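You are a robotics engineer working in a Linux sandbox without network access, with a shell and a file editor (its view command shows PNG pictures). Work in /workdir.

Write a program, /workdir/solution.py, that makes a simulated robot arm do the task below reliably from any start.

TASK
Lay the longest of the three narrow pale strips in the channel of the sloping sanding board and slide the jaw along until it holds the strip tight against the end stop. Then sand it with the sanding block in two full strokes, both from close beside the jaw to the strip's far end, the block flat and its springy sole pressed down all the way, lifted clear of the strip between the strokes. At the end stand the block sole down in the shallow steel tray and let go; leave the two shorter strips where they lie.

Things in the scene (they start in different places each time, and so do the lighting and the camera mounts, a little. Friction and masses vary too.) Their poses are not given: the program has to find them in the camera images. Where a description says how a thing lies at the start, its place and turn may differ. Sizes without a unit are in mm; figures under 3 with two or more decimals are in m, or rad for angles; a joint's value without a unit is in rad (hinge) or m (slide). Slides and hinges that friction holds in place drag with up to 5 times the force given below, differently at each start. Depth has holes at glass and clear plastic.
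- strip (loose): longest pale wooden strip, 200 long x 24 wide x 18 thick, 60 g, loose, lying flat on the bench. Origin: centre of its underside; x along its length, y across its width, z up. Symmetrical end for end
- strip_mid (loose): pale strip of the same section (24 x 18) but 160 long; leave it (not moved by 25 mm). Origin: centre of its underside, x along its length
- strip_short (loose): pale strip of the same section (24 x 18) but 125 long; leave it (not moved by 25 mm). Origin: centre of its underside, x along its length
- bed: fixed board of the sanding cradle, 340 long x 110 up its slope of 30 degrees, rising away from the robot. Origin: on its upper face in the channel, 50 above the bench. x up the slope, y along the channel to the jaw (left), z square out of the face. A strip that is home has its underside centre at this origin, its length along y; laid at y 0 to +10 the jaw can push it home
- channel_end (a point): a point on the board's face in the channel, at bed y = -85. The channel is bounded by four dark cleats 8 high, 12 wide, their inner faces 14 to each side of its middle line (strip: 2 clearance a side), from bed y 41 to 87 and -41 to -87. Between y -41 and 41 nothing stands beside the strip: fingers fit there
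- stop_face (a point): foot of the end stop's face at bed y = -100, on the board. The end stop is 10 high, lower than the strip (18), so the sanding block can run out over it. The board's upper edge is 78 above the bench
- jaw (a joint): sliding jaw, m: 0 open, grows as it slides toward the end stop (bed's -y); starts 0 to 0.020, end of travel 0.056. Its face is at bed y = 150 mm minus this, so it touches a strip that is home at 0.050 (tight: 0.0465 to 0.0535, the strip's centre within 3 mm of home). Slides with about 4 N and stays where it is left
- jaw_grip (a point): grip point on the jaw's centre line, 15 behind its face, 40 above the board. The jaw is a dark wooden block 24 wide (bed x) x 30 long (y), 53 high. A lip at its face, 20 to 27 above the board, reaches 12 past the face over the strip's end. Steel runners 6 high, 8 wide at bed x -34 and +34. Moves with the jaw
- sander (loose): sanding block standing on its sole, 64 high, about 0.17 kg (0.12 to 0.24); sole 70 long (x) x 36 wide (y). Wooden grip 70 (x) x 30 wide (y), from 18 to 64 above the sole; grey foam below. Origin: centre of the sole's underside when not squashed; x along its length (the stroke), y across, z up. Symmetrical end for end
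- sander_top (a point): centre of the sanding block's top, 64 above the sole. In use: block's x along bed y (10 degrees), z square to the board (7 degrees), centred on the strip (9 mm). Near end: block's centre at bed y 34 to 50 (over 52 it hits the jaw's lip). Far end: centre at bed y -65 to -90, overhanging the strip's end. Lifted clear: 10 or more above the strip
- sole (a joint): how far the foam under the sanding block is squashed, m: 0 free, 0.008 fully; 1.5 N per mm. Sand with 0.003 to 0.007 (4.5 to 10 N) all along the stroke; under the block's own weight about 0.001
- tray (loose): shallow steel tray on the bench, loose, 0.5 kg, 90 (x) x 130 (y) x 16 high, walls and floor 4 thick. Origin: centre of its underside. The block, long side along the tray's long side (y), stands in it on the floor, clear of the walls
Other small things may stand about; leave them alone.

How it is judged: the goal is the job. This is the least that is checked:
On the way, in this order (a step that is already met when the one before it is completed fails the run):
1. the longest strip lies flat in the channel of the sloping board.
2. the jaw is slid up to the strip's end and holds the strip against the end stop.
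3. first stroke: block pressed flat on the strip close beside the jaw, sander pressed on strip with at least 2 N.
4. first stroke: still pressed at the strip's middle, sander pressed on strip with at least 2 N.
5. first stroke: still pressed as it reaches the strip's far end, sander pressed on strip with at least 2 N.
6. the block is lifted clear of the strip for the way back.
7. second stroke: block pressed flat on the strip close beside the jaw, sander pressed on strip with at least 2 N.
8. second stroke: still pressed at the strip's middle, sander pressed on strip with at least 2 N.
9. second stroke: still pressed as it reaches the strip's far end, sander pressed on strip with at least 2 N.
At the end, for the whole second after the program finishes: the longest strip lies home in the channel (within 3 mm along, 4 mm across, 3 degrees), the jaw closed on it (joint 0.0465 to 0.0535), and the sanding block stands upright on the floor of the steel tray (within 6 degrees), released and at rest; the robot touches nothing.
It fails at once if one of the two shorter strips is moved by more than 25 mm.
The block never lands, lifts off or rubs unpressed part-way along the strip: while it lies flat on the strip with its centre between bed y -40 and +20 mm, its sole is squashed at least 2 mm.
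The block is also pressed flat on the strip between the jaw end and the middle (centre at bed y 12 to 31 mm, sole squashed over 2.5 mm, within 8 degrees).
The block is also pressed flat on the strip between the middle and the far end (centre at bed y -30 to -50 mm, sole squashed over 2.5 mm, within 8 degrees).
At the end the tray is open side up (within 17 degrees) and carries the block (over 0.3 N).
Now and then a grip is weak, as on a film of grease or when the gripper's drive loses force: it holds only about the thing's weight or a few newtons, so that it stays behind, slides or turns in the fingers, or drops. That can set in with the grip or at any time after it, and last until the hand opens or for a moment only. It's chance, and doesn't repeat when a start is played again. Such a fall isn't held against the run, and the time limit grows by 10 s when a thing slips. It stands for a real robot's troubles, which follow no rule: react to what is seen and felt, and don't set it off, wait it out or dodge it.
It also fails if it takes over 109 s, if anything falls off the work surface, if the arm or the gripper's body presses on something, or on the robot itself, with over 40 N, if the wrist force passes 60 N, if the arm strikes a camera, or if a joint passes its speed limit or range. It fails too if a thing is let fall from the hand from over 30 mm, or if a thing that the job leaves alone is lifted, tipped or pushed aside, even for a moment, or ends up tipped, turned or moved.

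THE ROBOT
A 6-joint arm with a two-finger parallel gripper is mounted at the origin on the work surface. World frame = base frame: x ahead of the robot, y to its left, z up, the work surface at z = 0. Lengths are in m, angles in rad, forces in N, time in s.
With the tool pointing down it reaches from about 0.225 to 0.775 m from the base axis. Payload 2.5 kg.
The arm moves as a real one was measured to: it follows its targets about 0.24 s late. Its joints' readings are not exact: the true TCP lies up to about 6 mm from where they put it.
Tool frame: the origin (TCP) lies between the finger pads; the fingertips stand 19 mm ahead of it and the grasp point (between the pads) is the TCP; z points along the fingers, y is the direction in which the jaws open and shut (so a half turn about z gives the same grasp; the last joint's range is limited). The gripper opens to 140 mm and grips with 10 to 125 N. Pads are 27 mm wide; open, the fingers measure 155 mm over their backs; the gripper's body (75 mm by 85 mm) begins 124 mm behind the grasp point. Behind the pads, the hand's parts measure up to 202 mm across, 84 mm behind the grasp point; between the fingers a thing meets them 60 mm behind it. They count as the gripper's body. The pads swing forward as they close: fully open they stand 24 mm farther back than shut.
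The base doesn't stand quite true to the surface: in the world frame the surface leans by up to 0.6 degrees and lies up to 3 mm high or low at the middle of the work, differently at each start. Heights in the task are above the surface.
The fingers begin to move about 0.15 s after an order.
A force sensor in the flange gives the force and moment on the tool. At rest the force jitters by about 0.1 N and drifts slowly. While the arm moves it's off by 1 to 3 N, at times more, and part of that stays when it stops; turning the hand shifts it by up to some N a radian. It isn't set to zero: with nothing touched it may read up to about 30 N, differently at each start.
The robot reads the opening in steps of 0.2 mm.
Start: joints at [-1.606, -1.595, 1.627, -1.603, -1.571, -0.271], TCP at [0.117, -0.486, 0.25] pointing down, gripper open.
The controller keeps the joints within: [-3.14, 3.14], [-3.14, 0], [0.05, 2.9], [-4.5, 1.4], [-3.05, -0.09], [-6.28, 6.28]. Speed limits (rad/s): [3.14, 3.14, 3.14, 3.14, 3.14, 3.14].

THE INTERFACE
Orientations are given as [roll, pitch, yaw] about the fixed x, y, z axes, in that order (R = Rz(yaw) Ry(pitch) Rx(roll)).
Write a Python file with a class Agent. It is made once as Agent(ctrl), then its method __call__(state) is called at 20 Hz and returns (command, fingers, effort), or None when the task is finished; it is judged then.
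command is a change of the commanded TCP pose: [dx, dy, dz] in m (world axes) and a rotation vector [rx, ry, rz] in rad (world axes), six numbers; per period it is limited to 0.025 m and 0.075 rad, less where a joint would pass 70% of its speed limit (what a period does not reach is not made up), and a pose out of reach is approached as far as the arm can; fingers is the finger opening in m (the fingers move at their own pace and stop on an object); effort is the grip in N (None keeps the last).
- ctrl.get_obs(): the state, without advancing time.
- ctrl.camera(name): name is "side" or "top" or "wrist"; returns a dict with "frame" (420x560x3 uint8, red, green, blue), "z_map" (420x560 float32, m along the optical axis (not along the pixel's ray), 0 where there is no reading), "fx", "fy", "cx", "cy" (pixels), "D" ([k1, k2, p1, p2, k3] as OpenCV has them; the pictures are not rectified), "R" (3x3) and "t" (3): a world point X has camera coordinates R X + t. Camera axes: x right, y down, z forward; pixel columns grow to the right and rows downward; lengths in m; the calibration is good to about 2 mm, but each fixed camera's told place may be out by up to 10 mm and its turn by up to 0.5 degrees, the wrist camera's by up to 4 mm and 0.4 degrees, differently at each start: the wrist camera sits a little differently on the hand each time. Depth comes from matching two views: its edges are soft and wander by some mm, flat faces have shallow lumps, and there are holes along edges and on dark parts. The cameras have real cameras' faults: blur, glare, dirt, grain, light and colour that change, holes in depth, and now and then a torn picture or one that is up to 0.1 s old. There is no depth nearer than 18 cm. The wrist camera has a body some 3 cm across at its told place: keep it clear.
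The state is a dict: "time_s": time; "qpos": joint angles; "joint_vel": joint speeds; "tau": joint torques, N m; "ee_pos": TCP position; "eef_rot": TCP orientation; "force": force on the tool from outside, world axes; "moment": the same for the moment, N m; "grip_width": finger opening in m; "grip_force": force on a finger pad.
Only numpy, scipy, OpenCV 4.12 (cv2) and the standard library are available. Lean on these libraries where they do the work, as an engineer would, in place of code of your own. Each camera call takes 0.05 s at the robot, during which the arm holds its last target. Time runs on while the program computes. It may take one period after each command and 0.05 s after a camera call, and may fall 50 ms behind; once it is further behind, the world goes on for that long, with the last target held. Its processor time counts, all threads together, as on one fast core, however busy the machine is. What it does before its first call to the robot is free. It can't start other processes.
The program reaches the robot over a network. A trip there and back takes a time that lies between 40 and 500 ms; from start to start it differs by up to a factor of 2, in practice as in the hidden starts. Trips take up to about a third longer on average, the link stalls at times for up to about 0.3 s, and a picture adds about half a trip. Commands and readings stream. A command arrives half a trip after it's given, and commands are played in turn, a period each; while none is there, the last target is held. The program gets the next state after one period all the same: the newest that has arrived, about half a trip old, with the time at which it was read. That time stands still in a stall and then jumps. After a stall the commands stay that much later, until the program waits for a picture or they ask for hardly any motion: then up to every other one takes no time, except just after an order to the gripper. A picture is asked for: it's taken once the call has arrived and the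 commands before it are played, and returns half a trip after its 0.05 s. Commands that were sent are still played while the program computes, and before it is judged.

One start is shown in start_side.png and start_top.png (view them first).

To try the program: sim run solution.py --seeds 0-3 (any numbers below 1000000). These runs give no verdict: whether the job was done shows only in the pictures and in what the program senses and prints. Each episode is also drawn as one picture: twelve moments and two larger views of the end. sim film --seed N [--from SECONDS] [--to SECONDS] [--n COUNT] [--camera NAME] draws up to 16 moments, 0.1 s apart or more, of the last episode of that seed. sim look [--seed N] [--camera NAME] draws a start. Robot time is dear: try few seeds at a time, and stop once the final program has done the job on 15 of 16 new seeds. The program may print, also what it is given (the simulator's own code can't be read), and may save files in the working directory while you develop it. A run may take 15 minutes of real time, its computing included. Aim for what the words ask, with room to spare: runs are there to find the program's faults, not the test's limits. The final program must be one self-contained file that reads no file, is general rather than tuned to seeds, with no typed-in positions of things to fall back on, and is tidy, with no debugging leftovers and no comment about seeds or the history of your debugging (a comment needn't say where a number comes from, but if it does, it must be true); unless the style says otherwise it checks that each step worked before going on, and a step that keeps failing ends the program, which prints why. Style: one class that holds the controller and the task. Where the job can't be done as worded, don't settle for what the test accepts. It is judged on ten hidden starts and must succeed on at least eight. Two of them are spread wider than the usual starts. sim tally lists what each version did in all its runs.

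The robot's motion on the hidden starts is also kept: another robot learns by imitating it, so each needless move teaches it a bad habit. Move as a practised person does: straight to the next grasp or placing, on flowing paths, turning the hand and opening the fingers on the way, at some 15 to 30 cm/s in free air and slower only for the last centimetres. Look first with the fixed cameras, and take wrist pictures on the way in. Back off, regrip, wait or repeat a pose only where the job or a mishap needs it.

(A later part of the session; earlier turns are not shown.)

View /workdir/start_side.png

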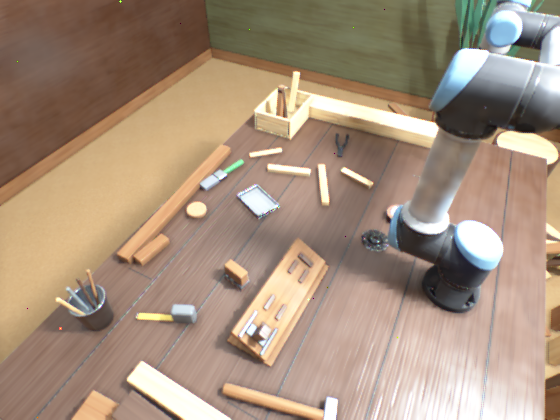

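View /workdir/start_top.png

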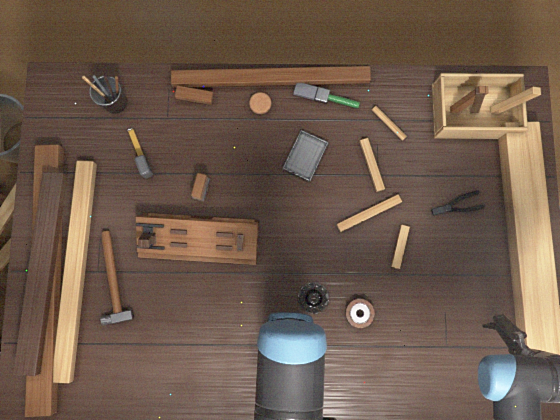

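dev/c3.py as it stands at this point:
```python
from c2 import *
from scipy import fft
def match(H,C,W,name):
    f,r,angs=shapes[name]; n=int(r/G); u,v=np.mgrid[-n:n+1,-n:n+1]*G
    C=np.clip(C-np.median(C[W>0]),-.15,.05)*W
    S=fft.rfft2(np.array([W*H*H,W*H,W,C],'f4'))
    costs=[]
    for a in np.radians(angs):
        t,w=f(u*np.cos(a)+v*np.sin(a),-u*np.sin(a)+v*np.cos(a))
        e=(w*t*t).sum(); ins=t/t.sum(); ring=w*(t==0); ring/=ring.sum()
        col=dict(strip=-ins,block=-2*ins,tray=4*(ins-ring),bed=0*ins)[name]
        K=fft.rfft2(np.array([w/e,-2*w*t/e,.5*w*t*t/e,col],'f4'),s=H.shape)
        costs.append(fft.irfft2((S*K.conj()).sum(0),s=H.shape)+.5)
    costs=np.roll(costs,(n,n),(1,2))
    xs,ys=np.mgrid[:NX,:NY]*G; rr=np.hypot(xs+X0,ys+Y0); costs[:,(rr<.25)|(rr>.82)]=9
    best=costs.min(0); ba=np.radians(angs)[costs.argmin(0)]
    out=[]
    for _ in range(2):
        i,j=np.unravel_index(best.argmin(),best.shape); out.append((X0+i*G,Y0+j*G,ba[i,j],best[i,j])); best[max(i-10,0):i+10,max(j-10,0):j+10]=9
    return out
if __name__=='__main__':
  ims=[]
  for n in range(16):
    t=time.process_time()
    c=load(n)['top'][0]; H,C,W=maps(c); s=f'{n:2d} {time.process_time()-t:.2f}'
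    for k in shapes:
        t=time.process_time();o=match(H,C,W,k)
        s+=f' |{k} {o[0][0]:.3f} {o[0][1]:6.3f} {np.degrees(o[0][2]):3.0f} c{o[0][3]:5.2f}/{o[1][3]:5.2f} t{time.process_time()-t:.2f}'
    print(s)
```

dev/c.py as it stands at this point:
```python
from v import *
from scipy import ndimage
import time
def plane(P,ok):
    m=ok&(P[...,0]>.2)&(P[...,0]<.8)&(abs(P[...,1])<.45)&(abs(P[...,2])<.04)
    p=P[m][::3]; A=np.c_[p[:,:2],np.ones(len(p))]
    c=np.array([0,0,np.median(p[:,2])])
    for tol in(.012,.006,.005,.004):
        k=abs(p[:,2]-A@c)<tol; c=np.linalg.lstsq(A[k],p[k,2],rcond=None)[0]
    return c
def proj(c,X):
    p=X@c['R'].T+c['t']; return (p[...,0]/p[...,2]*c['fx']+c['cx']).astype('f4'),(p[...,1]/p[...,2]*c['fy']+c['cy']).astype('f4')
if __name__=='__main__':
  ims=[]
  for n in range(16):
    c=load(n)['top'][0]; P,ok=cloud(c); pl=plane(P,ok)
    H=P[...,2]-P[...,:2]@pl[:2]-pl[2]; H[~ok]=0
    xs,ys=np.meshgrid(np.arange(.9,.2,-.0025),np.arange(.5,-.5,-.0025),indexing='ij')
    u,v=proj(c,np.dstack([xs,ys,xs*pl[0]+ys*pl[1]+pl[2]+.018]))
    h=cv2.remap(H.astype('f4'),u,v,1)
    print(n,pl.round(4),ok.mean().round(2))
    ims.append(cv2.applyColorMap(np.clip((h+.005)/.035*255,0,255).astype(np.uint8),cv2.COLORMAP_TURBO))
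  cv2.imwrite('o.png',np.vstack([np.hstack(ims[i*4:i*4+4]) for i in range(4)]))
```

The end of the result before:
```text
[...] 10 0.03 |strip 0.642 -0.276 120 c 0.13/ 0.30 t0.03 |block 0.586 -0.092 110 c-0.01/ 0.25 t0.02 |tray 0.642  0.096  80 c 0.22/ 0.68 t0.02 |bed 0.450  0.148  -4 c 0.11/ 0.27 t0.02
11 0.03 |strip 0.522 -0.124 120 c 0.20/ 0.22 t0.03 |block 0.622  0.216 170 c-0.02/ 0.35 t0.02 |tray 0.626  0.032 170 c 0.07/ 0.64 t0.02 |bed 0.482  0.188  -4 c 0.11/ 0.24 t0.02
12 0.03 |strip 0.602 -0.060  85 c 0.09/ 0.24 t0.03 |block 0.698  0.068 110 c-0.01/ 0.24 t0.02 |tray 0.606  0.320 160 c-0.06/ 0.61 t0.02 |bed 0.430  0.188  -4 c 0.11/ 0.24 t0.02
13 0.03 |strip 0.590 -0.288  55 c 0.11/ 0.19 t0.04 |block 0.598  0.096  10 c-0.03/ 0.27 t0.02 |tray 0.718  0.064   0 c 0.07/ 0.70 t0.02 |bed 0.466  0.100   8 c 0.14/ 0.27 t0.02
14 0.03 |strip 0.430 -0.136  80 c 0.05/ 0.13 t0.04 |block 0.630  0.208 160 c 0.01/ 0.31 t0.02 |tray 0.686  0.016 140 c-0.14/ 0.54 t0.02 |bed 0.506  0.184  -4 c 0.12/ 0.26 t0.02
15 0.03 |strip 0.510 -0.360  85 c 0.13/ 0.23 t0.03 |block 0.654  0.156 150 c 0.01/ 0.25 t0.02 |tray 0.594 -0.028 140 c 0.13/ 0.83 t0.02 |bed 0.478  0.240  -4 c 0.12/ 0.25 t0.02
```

```bash
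cd /workdir/dev; cat > ex1.py <<'E'
import sys; sys.path.insert(0,'/workdir/dev')
from c3 import *
from scipy.spatial.transform import Rotation as Rot
from scipy.ndimage import uniform_filter1d
import os
def rot(p): return Rot.from_rotvec([p[3],p[4],0])*Rot.from_euler('xz',[np.pi,p[5]])
class Agent:
    def __init__(s,c):
        s.c=c; s.g=s.task(); s.log=[]; s.pics=[]; s.f=.14
    def __call__(s,st):
        s.st=st
        if not s.log: s.pose=np.r_[st['ee_pos'],0,0,st['eef_rot'][2]]
        p=next(s.g,None)
        if p is None:
            pickle.dump((s.log,s.pics),open(f'/workdir/dev/data/e{os.getpid()}_{int(time.time())}.pkl','wb')); return None
        cmd=np.r_[p[:3]-s.pose[:3],(rot(p)*rot(s.pose).inv()).as_rotvec()]
        s.pose=np.array(p); s.log.append((st,s.pose,s.f))
        return cmd,s.f,40
    def move(s,*pts,v=.25):
        path=[s.pose]*8
        for p in pts:
            p=np.array(p,float); d=p-path[-1]; n=int(np.ceil(max(np.linalg.norm(d[:3])/v,np.linalg.norm(d[3:])/1.2)/.05))+1
            path+=list(np.linspace(path[-1],p,n+1)[1:])
        path+=[path[-1]]*4
        yield from uniform_filter1d(np.array(path),7,axis=0,mode='nearest')[5:]
    def wait(s,n):
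        for _ in range(n): yield s.pose
    def pic(s,name):
        yield from s.wait(6)
        c=s.c.camera('wrist'); s.pics.append((name,c,s.c.get_obs(),s.pose))
    def task(s):
        c=s.c.camera('top'); s.pics.append(('top',c,None,None)); H,C,W=maps(c); o={k:match(H,C,W,k)[0] for k in shapes}; print(o)
        near=lambda a,r:r+(a-r+np.pi/2)%np.pi-np.pi/2
        x,y,a,_=o['strip']; a=near(a,-.8); s.f=.05
        yield from s.move([x,y,.13,0,0,a]); yield from s.pic('strip')
        x,y,a,_=o['bed']; B=Rot.from_euler('yz',[-np.pi/6,a]); t=B.apply([0,1,0])*-np.pi/6
        bp=lambda q,sg:np.r_[B.apply(q)+[x,y,.05],t[:2],a+sg*np.pi/2]
        s.f=.024
        yield from s.move(bp([0,0,.12],-1)); yield from s.pic('bed120')
        yield from s.move(bp([0,0,.065],-1)); yield from s.pic('bed65')
        s.f=0
        yield from s.move(bp([0,0,.11],-1),bp([0,.19,.11],-1)); yield from s.pic('jaw')
        x,y,a,_=o['block']; a=near(a,-1.57); s.f=.07
        yield from s.move([x,y,.16,0,0,a]); yield from s.pic('block')
        x,y,a,_=o['tray']; a=near(a+np.pi/2,a); s.f=0
        yield from s.move([x,y,.14,0,0,a]); yield from s.pic('tray')
        yield from s.move([x,y,.04,0,0,a]); yield from s.wait(15)
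        f0=s.st['force'][2]
        while s.st['force'][2]-f0<3 and s.pose[2]>.005: yield s.pose-[0,0,.0002,0,0,0]
        yield from s.wait(20)
        yield from s.pic('touch')
        yield from s.move([x,y,.05,0,0,a])
E
cd ..; sim run dev/ex1.py --seeds 0-0; ls dev/data/e*
```

```text
seed 0: ran (23.87 s, 0.12 s of it while the program computed)
  peaks (forces smoothed over 0.04 s; joint_speed as a share of its limit): {'wrist_N': 19.18, 'joint_speed': 0.34}
  printed:
    {'strip': (np.float64(0.482), np.float64(-0.20399999999999996), np.float64(1.3089969389957472), np.float32(0.13256758)), 'block': (np.float64(0.634), np.float64(-0.01200000000000001), np.float64(1.5707963267948966), np.float32(-0.010884047)), 'tray': (np.float64(0.7140000000000001), np.float64(0.09600000000000009), np.float64(2.2689280275926285), np.float32(-0.15948492)), 'bed': (np.float64(0.514), np.float64(0.11599999999999999), np.float64(-0.13962634015954636), np.float32(0.10608375))}
seed 0 drawn, picture: /workdir/pics/film_17_0.png
1 run
dev/data/e3842_1799214210.pkl
```

```bash
cd /workdir/dev; cat > s1.py <<'E'
from c import *
import glob
log,pics=pickle.load(open(sorted(glob.glob('data/e*'))[-1],'rb'))
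ims=[];hs=[]
for name,c,st,p in pics[1:7]:
    P,ok=cloud(c); hm=cv2.applyColorMap(np.clip((P[...,2]+.01)/.11*255,0,255).astype(np.uint8),cv2.COLORMAP_TURBO); hm[~ok]=0
    ims.append(c['frame'][...,::-1]); hs.append(hm)
    print(name,plane(P,ok).round(4),(st['ee_pos']-p[:3]).round(4),st['force'].round(1),st['grip_width'])
g=lambda ims:np.vstack([np.hstack(ims[:3]),np.hstack(ims[3:])])
cv2.imwrite('o.png',g(ims));cv2.imwrite('o2.png',g(hs))
for st,p,f in log[-90:]: print(round(st['time_s'],2),round(p[2]*1e3,2),round(st['ee_pos'][2]*1e3,2),st['force'].round(1))
print([(round(st['time_s'],2),round(st['grip_width']*1e3,1)) for st,p,f in log[:30]])
E
python3 s1.py; python3 -c "import matplotlib"
```

View /workdir/dev/o.png

View /workdir/dev/o2.png

View /workdir/pics/film_17_0.png

```text
strip [ 0.0092 -0.0025  0.0029] [-0.0004 -0.0003  0.0001] [ 6.4  3.1 -8.3] 0.050052
bed120 [ 0.0144 -0.0021  0.0035] [ 0.0001 -0.0005 -0.0001] [ 6.5  3.2 -6.2] 0.02408
bed65 [ 0.0148 -0.0017  0.0028] [-0.0002  0.      0.0003] [ 6.3  3.3 -6.6] 0.02408
jaw [ 0.0151 -0.0023  0.0046] [-0.0001 -0.0006 -0.    ] [ 6.4  2.7 -6.3] 0.0
block [0.0129 0.0014 0.0013] [-0.0003  0.0006 -0.0001] [ 4.6  4.9 -8.7] 0.070004
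tray [0.0043 0.0045 0.0072] [-0.0001 -0.0001  0.    ] [-10.6  -9.3  -7.9] 0.0
17.23 38.4 40.01 [-9.6 -9.1 -8. ]
17.26 38.2 39.99 [-9.5 -8.8 -8. ]
17.3 38.0 39.94 [-9.8 -9.2 -8.2]
17.37 37.8 39.82 [-9.7 -9.2 -8.3]
17.39 37.6 39.76 [-9.2 -9.6 -7.9]
17.47 37.4 39.55 [ -9.8 -10.1  -8.2]
17.52 37.2 39.38 [-10.1  -9.7  -8.6]
17.56 37.0 39.23 [-10.4  -9.9  -9.1]
17.62 36.8 39.01 [-10.3  -9.5  -9.3]
17.66 36.6 38.86 [-10.7  -9.4  -9.1]
17.7 36.4 38.7 [-10.5  -9.1  -8.9]
17.73 36.2 38.57 [-10.5  -8.8  -9.1]
17.82 36.0 38.24 [-10.8  -8.6  -8.3]
17.87 35.8 38.04 [-10.4  -8.7  -8.5]
17.92 35.6 37.85 [-10.2  -8.3  -8.5]
17.96 35.4 37.67 [-9.9 -8.7 -8.4]
18.0 35.2 37.51 [-9.8 -8.3 -7.7]
18.06 35.0 37.28 [-9.4 -8.5 -8.1]
18.11 34.8 37.08 [-9.5 -8.4 -7.9]
18.18 34.6 36.81 [-9.2 -8.3 -8.4]
18.23 34.4 36.61 [-10.   -9.1  -8.2]
18.27 34.2 36.45 [-9.9 -8.5 -8.5]
18.32 34.0 36.22 [-9.6 -9.4 -8.1]
18.38 33.8 36.03 [-9.9 -8.9 -7.9]
18.43 33.6 35.84 [-9.9 -9.1 -7.6]
18.48 33.4 35.64 [-9.3 -9.2 -7.7]
18.52 33.2 35.46 [-9.6 -9.3 -7.2]
18.57 33.0 35.29 [-9.6 -8.8 -7.4]
18.62 32.8 35.07 [-9.9 -8.7 -8.5]
18.68 32.6 34.87 [-9.6 -8.6 -7.8]
18.71 32.4 34.74 [-10.   -8.6  -7.8]
18.77 32.2 34.5 [-10.2  -8.6  -8.2]
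18.82 32.0 34.27 [-10.   -8.6  -8.2]
18.88 31.8 34.08 [-9.9 -9.  -8.3]
18.93 31.6 33.87 [-9.4 -9.2 -8. ]
18.98 31.4 33.68 [-9.9 -9.5 -8.3]
19.02 31.2 33.51 [-9.5 -9.6 -8.3]
19.07 31.0 33.28 [-9.2 -9.8 -8.2]
19.12 30.8 33.08 [-9.2 -9.2 -7.8]
19.18 30.6 32.88 [-9.6 -8.2 -8.2]
19.23 30.4 32.68 [-9.3 -8.5 -7.7]
19.27 30.2 32.48 [-9.6 -8.4 -8.2]
19.31 30.0 32.35 [-9.9 -8.5 -8.5]
19.34 29.8 32.21 [-10.1  -8.5  -8.7]
19.42 29.6 31.91 [-9.9 -8.8 -8.2]
19.47 29.4 31.71 [-10.1  -8.7  -8.3]
19.5 29.2 31.58 [-9.8 -8.5 -8.2]
19.56 29.0 31.35 [-9.  -8.2 -7.8]
19.61 28.8 31.15 [-9.1 -7.8 -8.2]
19.68 28.6 30.88 [-9.6 -8.2 -7.8]
19.73 28.4 30.68 [-9.5 -8.2 -7.3]
19.77 28.2 30.51 [-9.3 -8.1 -7.5]
19.82 28.0 30.28 [-9.9 -8.5 -7.8]
19.87 27.8 30.12 [-9.8 -8.9 -7.5]
19.92 27.8 30.03 [-11.2  -8.5  -4.1]
19.97 27.8 30.0 [-12.   -8.7  -2.1]
20.02 27.8 29.96 [-12.3  -8.2  -1.3]
20.07 27.8 29.92 [-12.5  -8.    0.8]
20.12 27.8 29.9 [-13.3  -8.1   2.5]
20.18 27.8 29.86 [-12.8  -8.1   4.2]
20.22 27.8 29.83 [-13.9  -8.4   5.2]
20.26 27.8 29.81 [-13.8  -8.1   6.2]
20.31 27.8 29.78 [-14.5  -8.1   7.5]
20.37 27.8 29.75 [-14.8  -9.    9. ]
20.42 27.8 29.75 [-14.6  -8.8   9.3]
20.44 27.8 29.74 [-14.3  -8.6   9.4]
20.5 27.8 29.73 [-14.1  -8.8   9.6]
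20.56 27.8 29.73 [-14.4  -8.9  10. ]
20.61 27.8 29.73 [-14.4  -8.8  10.2]
20.68 27.8 29.73 [-14.4  -8.8  10. ]
20.72 27.8 29.72 [-14.5  -8.7  10.4]
20.76 27.8 29.72 [-14.   -8.8  10.3]
20.82 27.8 29.73 [-14.6  -9.1  10.4]
20.88 27.8 29.72 [-14.4  -9.   10.5]
20.92 27.8 29.72 [-14.9  -8.4  10.4]
20.94 27.8 29.72 [-14.4  -9.   10.4]
20.99 27.8 29.72 [-14.5  -8.7  10.3]
21.03 27.8 29.72 [-14.4  -8.7  10.4]
21.08 27.8 29.72 [-14.6  -9.   10.2]
21.17 27.8 29.72 [-14.7  -8.6  10.4]
21.23 28.86 29.72 [-14.2  -9.1  10.1]
21.73 30.97 29.72 [-14.5  -8.6  10.1]
21.78 34.14 29.72 [-14.3  -8.8  10.5]
21.83 37.31 29.72 [-14.6  -8.5  10.4]
21.86 40.49 29.72 [-14.5  -9.   10.3]
21.89 43.66 29.72 [-14.8  -8.5   9.9]
21.98 46.83 29.72 [-14.4  -8.7  10.6]
22.01 48.94 29.73 [-14.2  -8.6   9.8]
22.07 50.0 29.82 [-11.6  -8.5   3.1]
22.12 50.0 29.98 [-7.3 -8.3 -5.3]
[(0.0, 140.0), (0.47, 140.0), (0.53, 140.0), (0.58, 140.0), (0.61, 140.0), (0.66, 140.0), (0.7, 140.0), (0.78, 140.0), (0.82, 140.0), (0.88, 128.0), (0.92, 119.7), (0.96, 109.4), (1.02, 92.7), (1.06, 84.3), (1.13, 65.5), (1.16, 59.3), (1.21, 50.6), (1.26, 50.1), (1.32, 50.1), (1.38, 50.1), (1.43, 50.1), (1.46, 50.1), (1.52, 50.1), (1.58, 50.1), (1.62, 50.1), (1.68, 50.1), (1.72, 50.1), (1.76, 50.1), (1.82, 50.1), (1.86, 50.1)]
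Traceback (most recent call last):
  File "<string>", line 1, in <module>
    import matplotlib
ModuleNotFoundError: No module named 'matplotlib'
```

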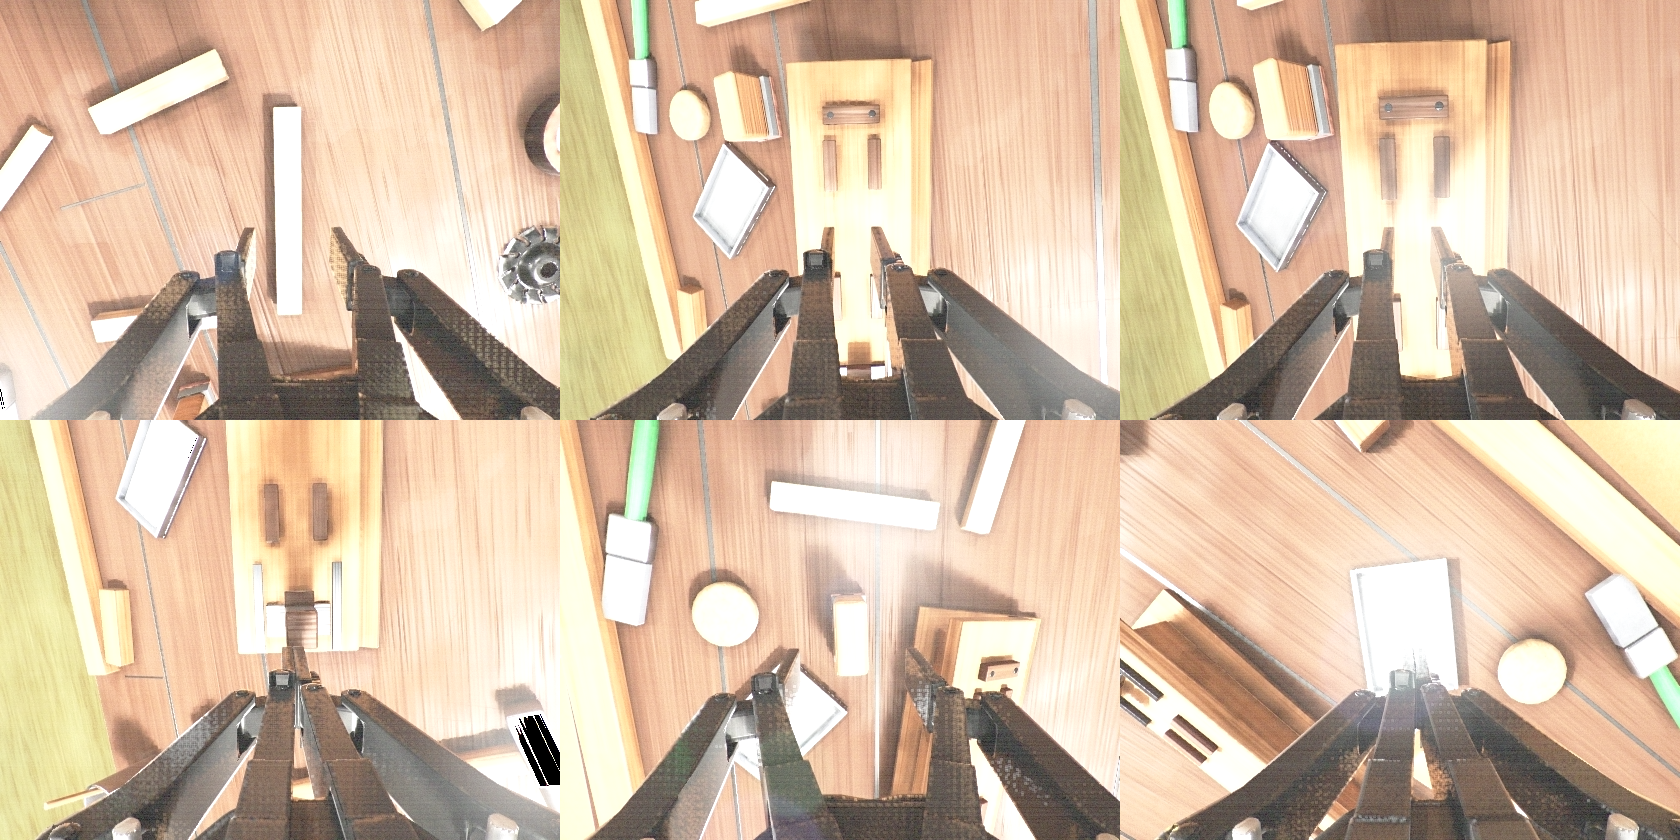

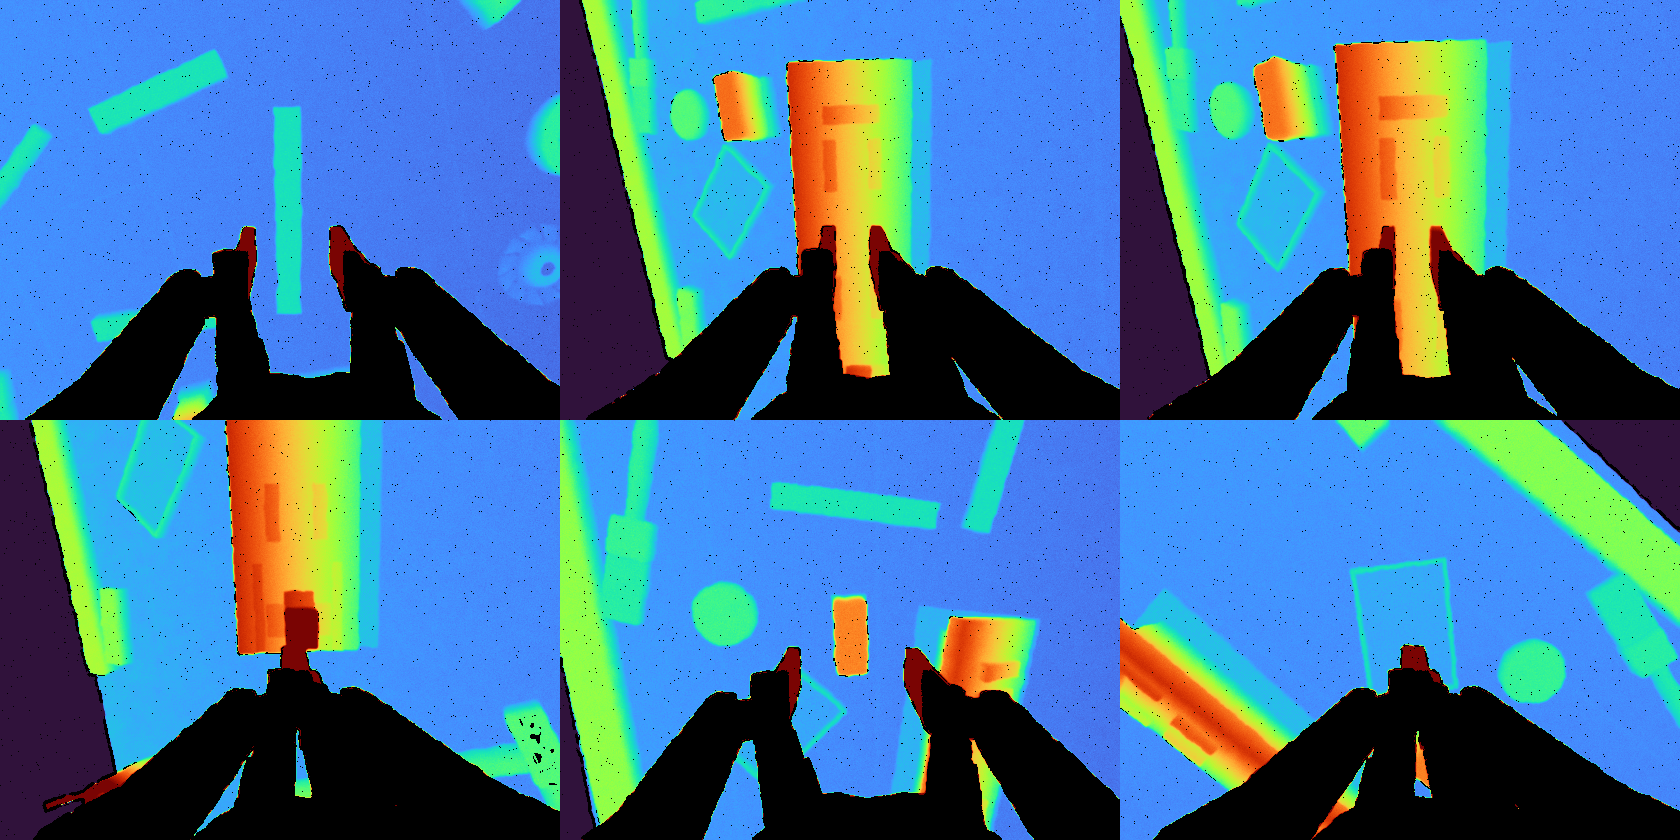

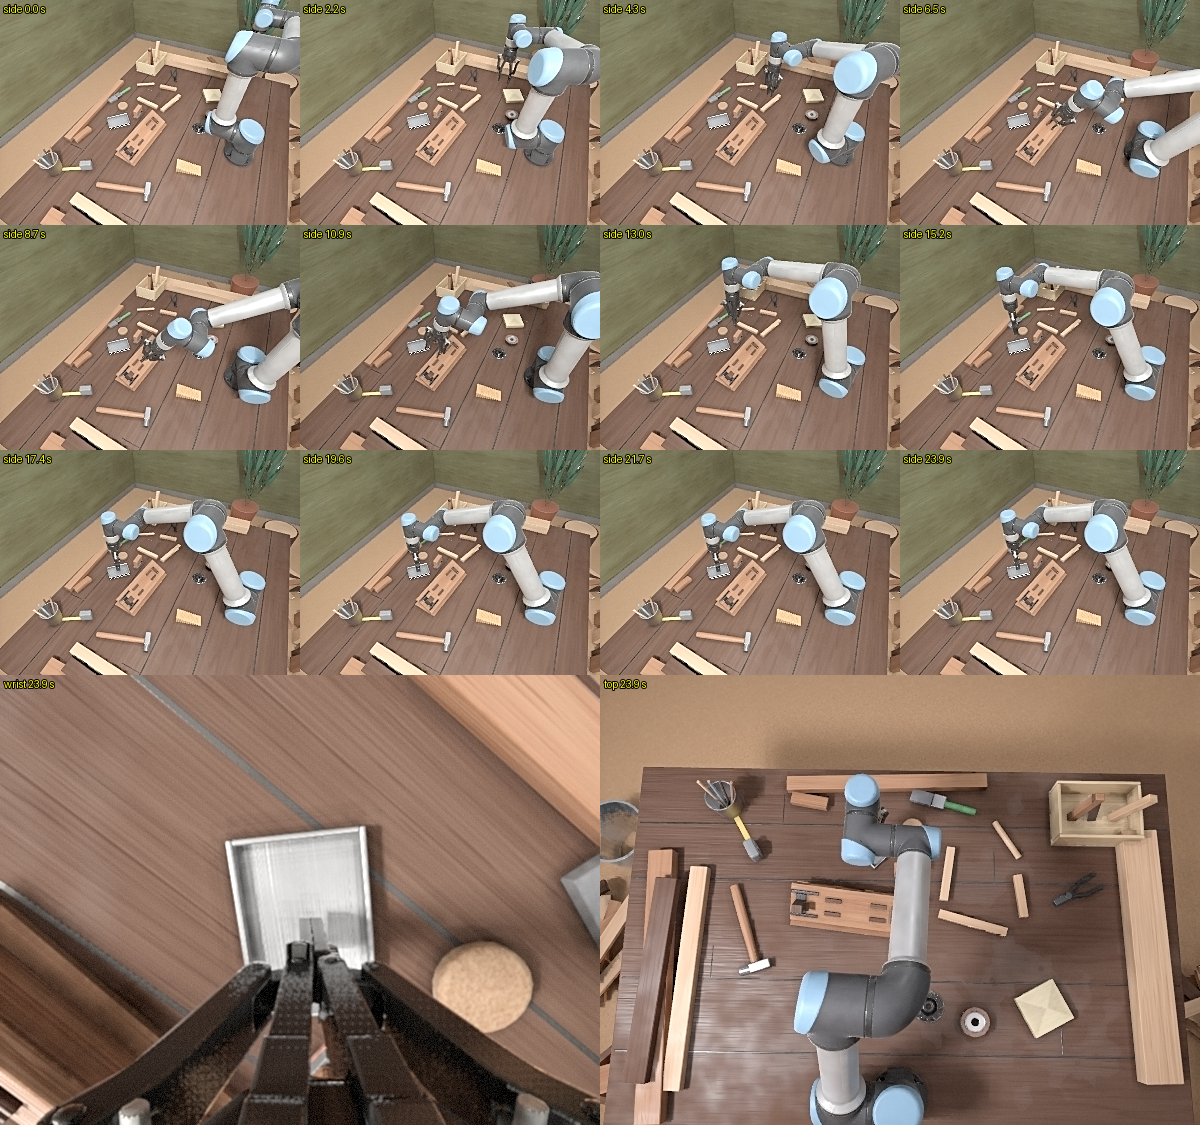

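```bash
cd /workdir/dev; cat > s2.py <<'E'
from c import *
import glob
from scipy.spatial.transform import Rotation as Rot
log,pics=pickle.load(open(sorted(glob.glob('data/e*'))[0],'rb'))
B=Rot.from_euler('yz',[-np.pi/6,-.1396]); o=np.array([.514,.116,.05])
ims=[]
for name,c,st,p in pics[2:5]:
    P,ok=cloud(c); Q=(P-o)@B.as_matrix()
    m=ok&(abs(Q[...,0])<.045)&(abs(Q[...,1]-.02)<.14)&(abs(Q[...,2])<.02)
    q=Q[m];A=np.c_[q[:,:2],np.ones(len(q))]; cc=np.array([0,0,np.median(q[:,2])])
    for tol in(.005,.002,.001):
        k=abs(q[:,2]-A@cc)<tol; cc=np.linalg.lstsq(A[k],q[k,2],rcond=None)[0]
    print(name,cc,(q[k,2]-A[k]@cc).std())
    h=Q[...,2]-Q[...,:2]@cc[:2]-cc[2]
    hm=cv2.applyColorMap(np.clip((h+.002)/(.014 if name!='jaw' else .06)*255,0,255).astype(np.uint8),cv2.COLORMAP_TURBO); hm[~ok]=0
    ims.append(np.vstack([c['frame'][30:260,200:400,::-1],hm[30:260,200:400]]))
    if name=='jaw':
        for r in range(140,240,4): print(r,(np.r_[Q[r,302,:2],h[r,302]]*1e3).round(1),(np.r_[Q[r,277,:2],h[r,277]]*1e3).round(1))
        for cix in range(235,365,4): print(cix,(np.r_[Q[195,cix,:2],h[195,cix]]*1e3).round(1))
    if name=='bed65':
        for cix in range(252,340,2): print(cix,(np.r_[Q[165,cix,:2],h[165,cix]]*1e3).round(1))
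        for r in range(36,210,3): print(r,(np.r_[Q[r,268,:2],h[r,268]]*1e3).round(1))
    Rt=Rot.from_euler('xyz',st['eef_rot']).as_matrix()
    print('cam in tool',(-c['R'].T@c['t']-st['ee_pos'])@Rt, (c['R']@Rt).round(3))
cv2.imwrite('o.png',cv2.resize(np.hstack(ims),None,fx=2.7,fy=2.7,interpolation=cv2.INTER_CUBIC))
E
python3 s2.py | pr -3 -t -w 200
```

View /workdir/dev/o.png

```text
bed120 [0.01193468 0.01759565 0.01374172] 0.0005078792134090484	   63 [	 17.1 -121.7	0.6]					      156 [-10.3 135.2	-0.4] [ 11.5 135.1   0.9]
cam in tool [ 0.07113696 -0.00754662 -0.20659715] [[-0.	    1.	   66 [	 17.1 -119.9   -0.6]					      160 [-1.030e+01  1.386e+02  1.000e-01] [ 11.5 138.7  -1.4]
 [-0.978 -0.001 -0.21 ]						   69 [	 17.1 -117.5	0.8]					      164 [-10.3 142.	 1.2] [ 11.5 142.1  -0.3]
 [-0.21	  0.003	 0.978]]					   72 [	 17.1 -115.4	1.3]					      168 [-1.040e+01  1.456e+02  1.000e-01] [1.150e+01 1.456e+02 1.000e
bed65 [0.01208575 0.01768786 0.01355207] 0.0005016831293121889	   75 [	 17.1 -113.3	1.1]					      172 [ -9.1 146.8	22.8] [ 11.5 149.    1. ]
252 [ 29.8 -48.3  -0.8]						   78 [	 17.2 -111.7   -1.6]					      176 [ -8.9 149.5	27.2] [ 11.5 152.6  -0.2]
254 [ 28.2 -48.4  -0.5]						   81 [	 17.2 -109.4   -0.2]					      180 [ -8.9 152.8	26.5] [ 11.5 156.    0.5]
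256 [ 26.7 -48.4  -0.4]						   84 [ 1.720e+01 -1.072e+02  1.000e-01]			      184 [ -8.9 155.9	27.3] [ 11.5 159.2   3.5]
258 [ 25.2 -48.3  -0.9]						   87 [	 17.2 -105.1	0.4]					      188 [ -8.	 156.7	43.3] [ 11.4 162.3   5.6]
260 [ 23.2 -49.	   7.4]						   90 [	 17.3 -103.2   -1.1]					      192 [ -7.6 158.5	51.5] [ 11.4 165.8   5.8]
262 [ 21.6 -49.1   8.6]						   93 [	 17.3 -101.    -0.6]					      196 [ -7.5 161.	53.9] [ 11.5 169.4   5.3]
264 [ 20.1 -49.1   9. ]						   96 [ 17.  -98.    7.3]					      200 [ -7.6 164.2	52.6] [ 11.5 172.9   5.4]
266 [ 18.7 -49.	   7.5]						   99 [ 16.8 -95.6  10.4]					      204 [ -7.6 167.2	52.5] [ 11.5 176.4   6. ]
268 [ 17.3 -48.9   6.8]						   102 [ 16.9 -93.5  10.4]					      208 [ -7.7 170.2	52.7] [ 11.5 179.9   6. ]
270 [ 15.8 -49.	   8.1]						   105 [ 16.9 -91.5   9.8]					      212 [ -7.6 172.9	53.9] [ 11.5 183.3   6.7]
272 [ 14.3 -49.1   9. ]						   108 [ 16.9 -89.5   9.4]					      216 [ -7.8 176.4	51.9] [ 11.5 187.3   5.1]
274 [ 12.9 -48.8   4.8]						   111 [ 16.9 -87.4   9.6]					      220 [ -7.8 179.3	52.5] [ 11.6 192.    0.7]
276 [ 11.5 -48.4   0.1]						   114 [ 16.9 -85.3  11. ]					      224 [ -7.8 182.2	53. ] [1.160e+01 1.958e+02 1.000e-01]
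278 [ 10.  -48.3  -0.3]						   117 [ 16.9 -83.2  10.1]					      228 [ -6.1 177.4	82.2] [ 1.160e+01  1.996e+02 -1.000e-01]
280 [  8.5 -48.4   0.9]						   120 [ 17.2 -81.5   3.1]					      232 [ -5.5 177.3	92.1] [ 11.8 206.7 -12.1]
282 [  7.  -48.3  -1. ]						   123 [ 17.3 -79.4   1.2]					      236 [ -5.	 177.1 101.4] [ 12.7 227.5 -69.4]
284 [  5.5 -48.4   0.5]						   126 [ 17.4 -77.3  -0.5]					      235 [ 57.5 180.  -62.7]
286 [  3.9 -48.3  -0.8]						   129 [ 17.4 -75.1  -0.6]					      239 [ 45.2 169.3	 0.2]
288 [  2.4 -48.3  -0.6]						   132 [ 17.4 -72.9   0.1]					      243 [ 41.6 169.3	 0.3]
290 [  0.9 -48.4  -0.1]						   135 [ 17.5 -70.7  -1.7]					      247 [ 38.2 169.5	-0.7]
292 [ -0.6 -48.4   0.5]						   138 [ 17.2 -68.5   6. ]					      251 [ 34.5 169.3	 0.5]
294 [ -2.1 -48.4   1. ]						   141 [ 17.2 -66.4   6.9]					      255 [ 30.8 168.8	 3.3]
296 [ -3.6 -48.4   0.7]						   144 [ 17.1 -64.3   8.4]					      259 [ 27.2 168.6	 4.5]
298 [ -5.2 -48.3  -1.1]						   147 [ 17.1 -62.1   8.7]					      263 [ 23.6 168.4	 6. ]
300 [ -6.7 -48.4   0.1]						   150 [ 17.2 -59.9   7.6]					      267 [ 20.1 168.4	 5.7]
302 [ -8.3 -48.3  -1. ]						   153 [ 17.2 -57.8   8.2]					      271 [ 16.7 168.5	 5.6]
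304 [ -9.7 -48.4   0. ]						   156 [ 17.2 -55.6   8.6]					      275 [ 13.2 168.4	 5.9]
306 [-11.2 -48.4   0.5]						   159 [ 17.2 -53.4   7.4]					      279 [  9.7 168.4	 5.8]
308 [-12.8 -48.4   0. ]						   162 [ 17.2 -51.2   7.6]					      283 [  6.2 168.	 8.2]
310 [-14.4 -48.3  -1.2]						   165 [ 17.3 -48.9   6.8]					      287 [  3.4 160.7	51.6]
312 [-15.7 -48.5   1.4]						   168 [ 17.3 -46.8   7.6]					      291 [  0.5 160.4	53.1]
314 [-16.6 -49.	   7.6]						   171 [ 17.3 -44.6   7.7]					      295 [ -2.4 160.5	52.7]
316 [-18.2 -48.9   6.6]						   174 [ 17.3 -42.4   7.4]					      299 [ -5.4 160.5	52.6]
318 [-19.4 -49.1   8.7]						   177 [ 17.3 -40.2   7.8]					      303 [ -8.4 160.7	51.3]
320 [-21.1 -49.	   7.5]						   180 [ 17.3 -37.9   7.5]					      307 [-11.2 160.4	53.5]
322 [-22.4 -49.	   8.3]						   183 [ 17.4 -35.6   7. ]					      311 [-14.1 160.5	53.1]
324 [-24.  -49.	   7.4]						   186 [ 17.4 -33.5   7.8]					      315 [-16.9 160.3	54.1]
326 [-25.5 -49.	   7.7]						   189 [ 17.3 -31.4   8.8]					      319 [-24.7 167.8	 9.9]
328 [-27.1 -48.9   6.8]						   192 [ 17.4 -29.    8.2]					      323 [-28.5 168.3	 6.8]
330 [-29.2 -48.5   2. ]						   195 [ 17.3 -27.1   9.9]					      327 [-32.	 168.4	 6.5]
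332 [-31.  -48.4   0.4]						   198 [ 17.4 -24.5   8. ]					      331 [-36.1 169.1	 2.3]
334 [-32.5 -48.4   0. ]						   201 [ 17.7 -21.2   2.6]					      335 [  6.9 118.4 300.5]
336 [-34.2 -48.3  -1.2]						   204 [ 17.8 -18.3  -0.3]					      339 [-42.7 168.7	 4.8]
338 [-35.6 -48.4   0.2]						   207 [ 17.8 -16.    0.4]					      343 [-47.	 169.4	 0.8]
36 [  19.7 -158.5  -68. ]					   cam in tool [ 0.06969656 -0.00676647 -0.20798481] [[ 0.     1.     347 [-50.9 169.7	-0.8]
39 [  19.7 -156.1  -68.6]					    [-0.978  0.	   -0.21 ]					      351 [-54.	 169.3	 1.1]
42 [  17.6 -139.7  -13.9]					    [-0.21   0.	    0.978]]					      355 [-58.	 169.6	-0.5]
45 [  17.  -134.     0.5]					   jaw [0.01233995 0.02178235 0.01376198] 0.0005122982236491816	      359 [-64.4 171.7 -12.8]
48 [  17.1 -132.1    0. ]					   140 [-10.  121.5   1.2] [ 11.5 121.5	 -1.2]			      363 [-68.1 171.7 -13. ]
51 [  17.1 -130.     0. ]					   144 [-10.1 124.9   0.5] [ 11.5 124.9	 -1.1]			      cam in tool [ 0.07105617 -0.00682241 -0.20693515] [[ 0.	  1.
54 [  17.1 -128.2   -0.8]					   148 [-10.2 128.4  -1.2] [ 11.4 128.3	  1.9]			       [-0.978	0.    -0.21 ]
57 [  17.1 -125.9    0.3]					   152 [-10.2 131.7   0.8] [ 11.5 131.7	  0. ]			       [-0.21	0.     0.978]]
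60 [  6.8 -69.7 261. ]
```

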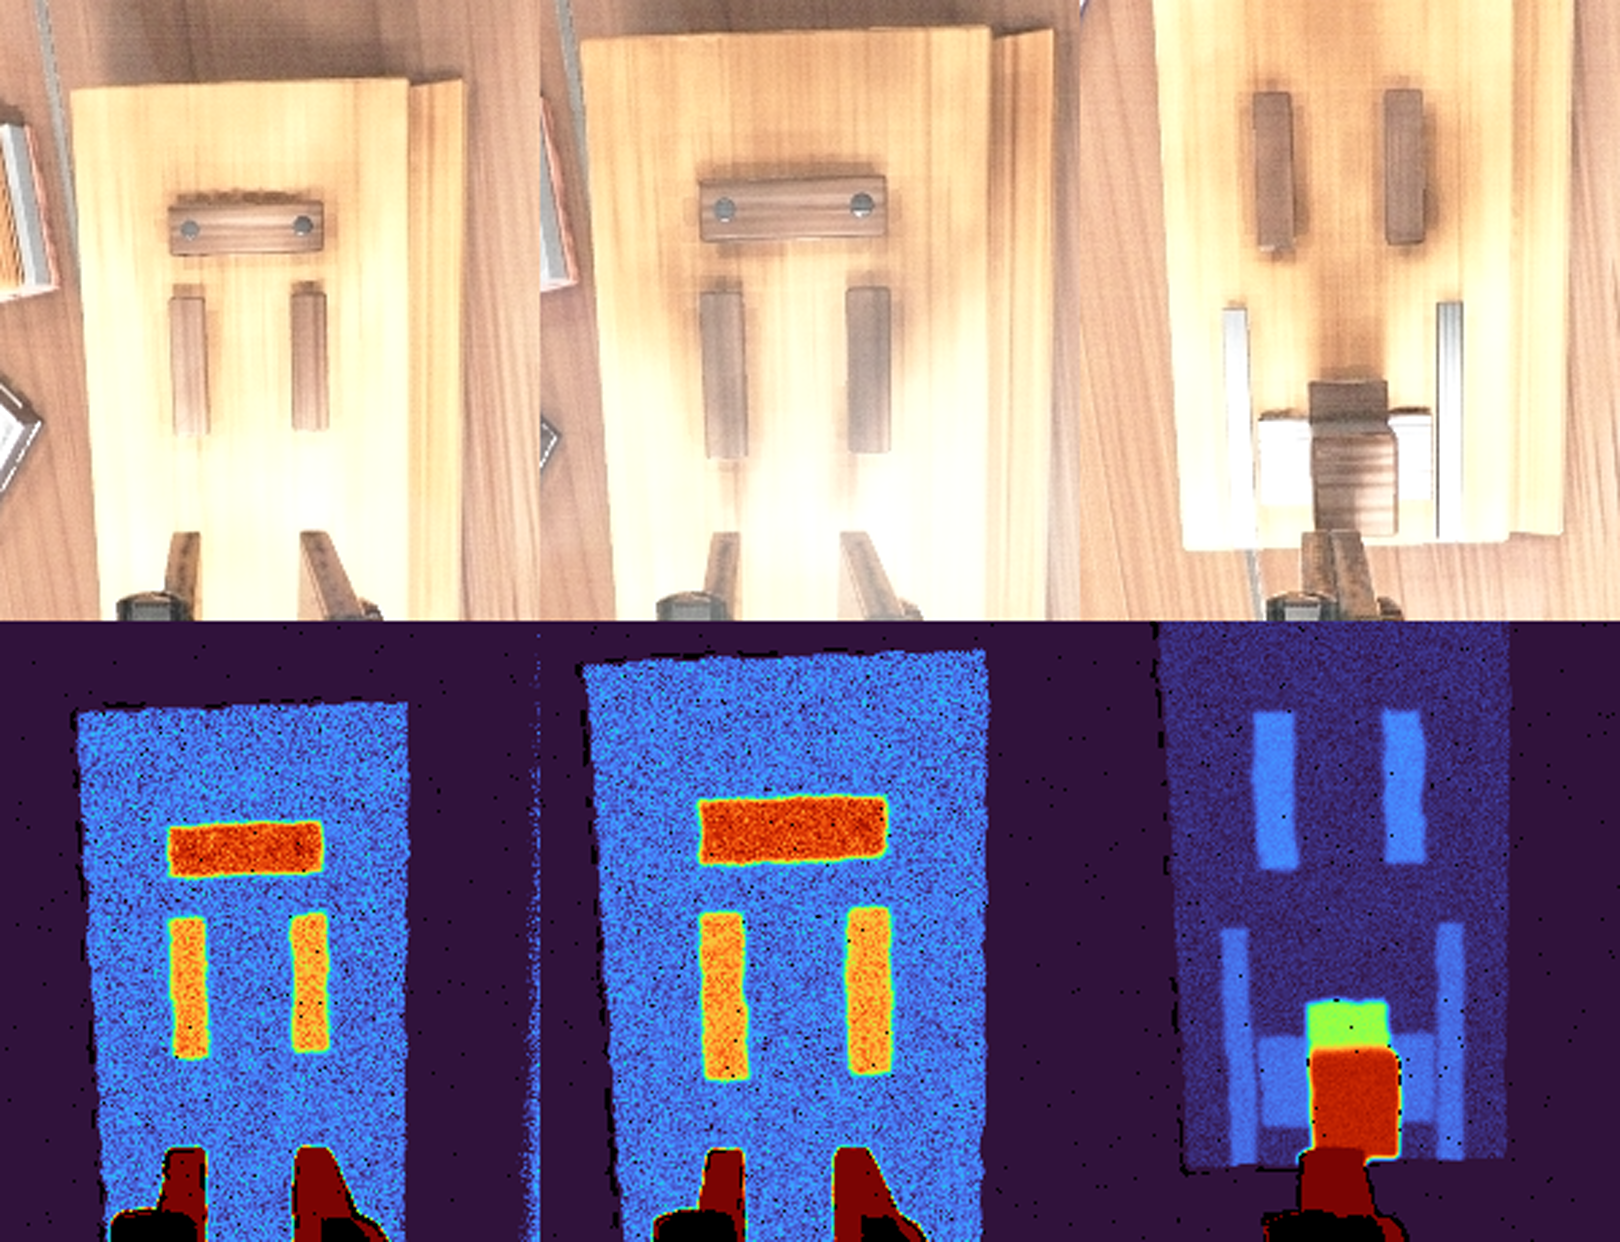

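```bash
cd /workdir/dev; cat > s3.py <<'E'
from c import *
import glob
from scipy.spatial.transform import Rotation as Rot
d=load(0); st=d['st']; c=d['wrist'][0]
Rt=Rot.from_euler('xyz',st['eef_rot']).as_matrix()
cam=lambda c:np.block([[c['R'].T,(-c['R'].T@c['t'])[:,None]],[np.zeros(3),1]])
T=np.eye(4);T[:3,:3]=Rt;T[:3,3]=st['ee_pos']; M=np.linalg.inv(T)@cam(c); print(M.round(4))
log,pics=pickle.load(open(sorted(glob.glob('data/e*'))[0],'rb'))
ims=[]
for c in [c,pics[1][1],pics[4][1]]:
    P,ok=cloud(c); Tt=cam(c)@np.linalg.inv(M); Q=(P-Tt[:3,3])@Tt[:3,:3]
    m=ok&(Q[...,2]<.05); m=cv2.erode(cv2.morphologyEx(m.astype('u1'),cv2.MORPH_CLOSE,np.ones((2,2))),np.ones((3,3)))>0; m&=ok
    q=Q[m]
    im=np.zeros((400,1600,3),'u1')
    for p in q*4000:
        cv2.circle(im,(int(p[1]+400),int(200-p[0])),1,(255,255,0)); cv2.circle(im,(int(p[1]+1000),int(200-p[2])),1,(0,255,0));cv2.circle(im,(int(p[0]+1450),int(200-p[2])),1,(0,255,255))
    im[200]=80; im[:,[400,1000,1450]]=80; ims.append(im)
cv2.imwrite('o.png',np.vstack(ims)); cv2.imwrite('o2.png',d['wrist'][0]['frame'][...,::-1])
a=[0,-.425,-.3922,0,0,0];dd=[.1625,0,0,.1333,.0997,.0996];al=[np.pi/2,0,0,np.pi/2,-np.pi/2,0]
for st,_,_ in log[::80]:
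    T=np.diag([-1.,-1,1,1])
    for q,A,D,L in zip(st['qpos'],a,dd,al):
        c,s=np.cos(q),np.sin(q);T=T@np.array([[c,-s*np.cos(L),s*np.sin(L),A*c],[s,c*np.cos(L),-c*np.sin(L),A*s],[0,np.sin(L),np.cos(L),D],[0,0,0,1]])
    print(st['qpos'].round(2),((st['ee_pos']-T[:3,3])@T[:3,:3]).round(4))
E
python3 s3.py
```

View /workdir/dev/o.png

View /workdir/dev/o2.png

```text
[[ 2.000e-04 -9.777e-01 -2.100e-01  6.970e-02]
 [ 1.000e+00  2.000e-04 -1.000e-04 -6.700e-03]
 [ 1.000e-04 -2.100e-01  9.777e-01 -2.070e-01]
 [ 0.000e+00  0.000e+00  0.000e+00  1.000e+00]]
[-1.61 -1.59  1.63 -1.6  -1.57 -0.27] [-0.0006 -0.0003  0.2248]
[-0.43 -1.8   2.18 -2.2  -1.5   1.35] [-0.0004  0.0007  0.2247]
[ 0.48 -1.53  2.06 -2.53 -1.86  2.13] [-1.000e-04  6.000e-04  2.245e-01]
[-0.07 -1.05  1.21 -1.74 -1.57 -0.54] [-0.0005 -0.0004  0.2247]
[-0.05 -0.95  1.35 -1.97 -1.57 -0.75] [-0.0004 -0.0006  0.2247]
```

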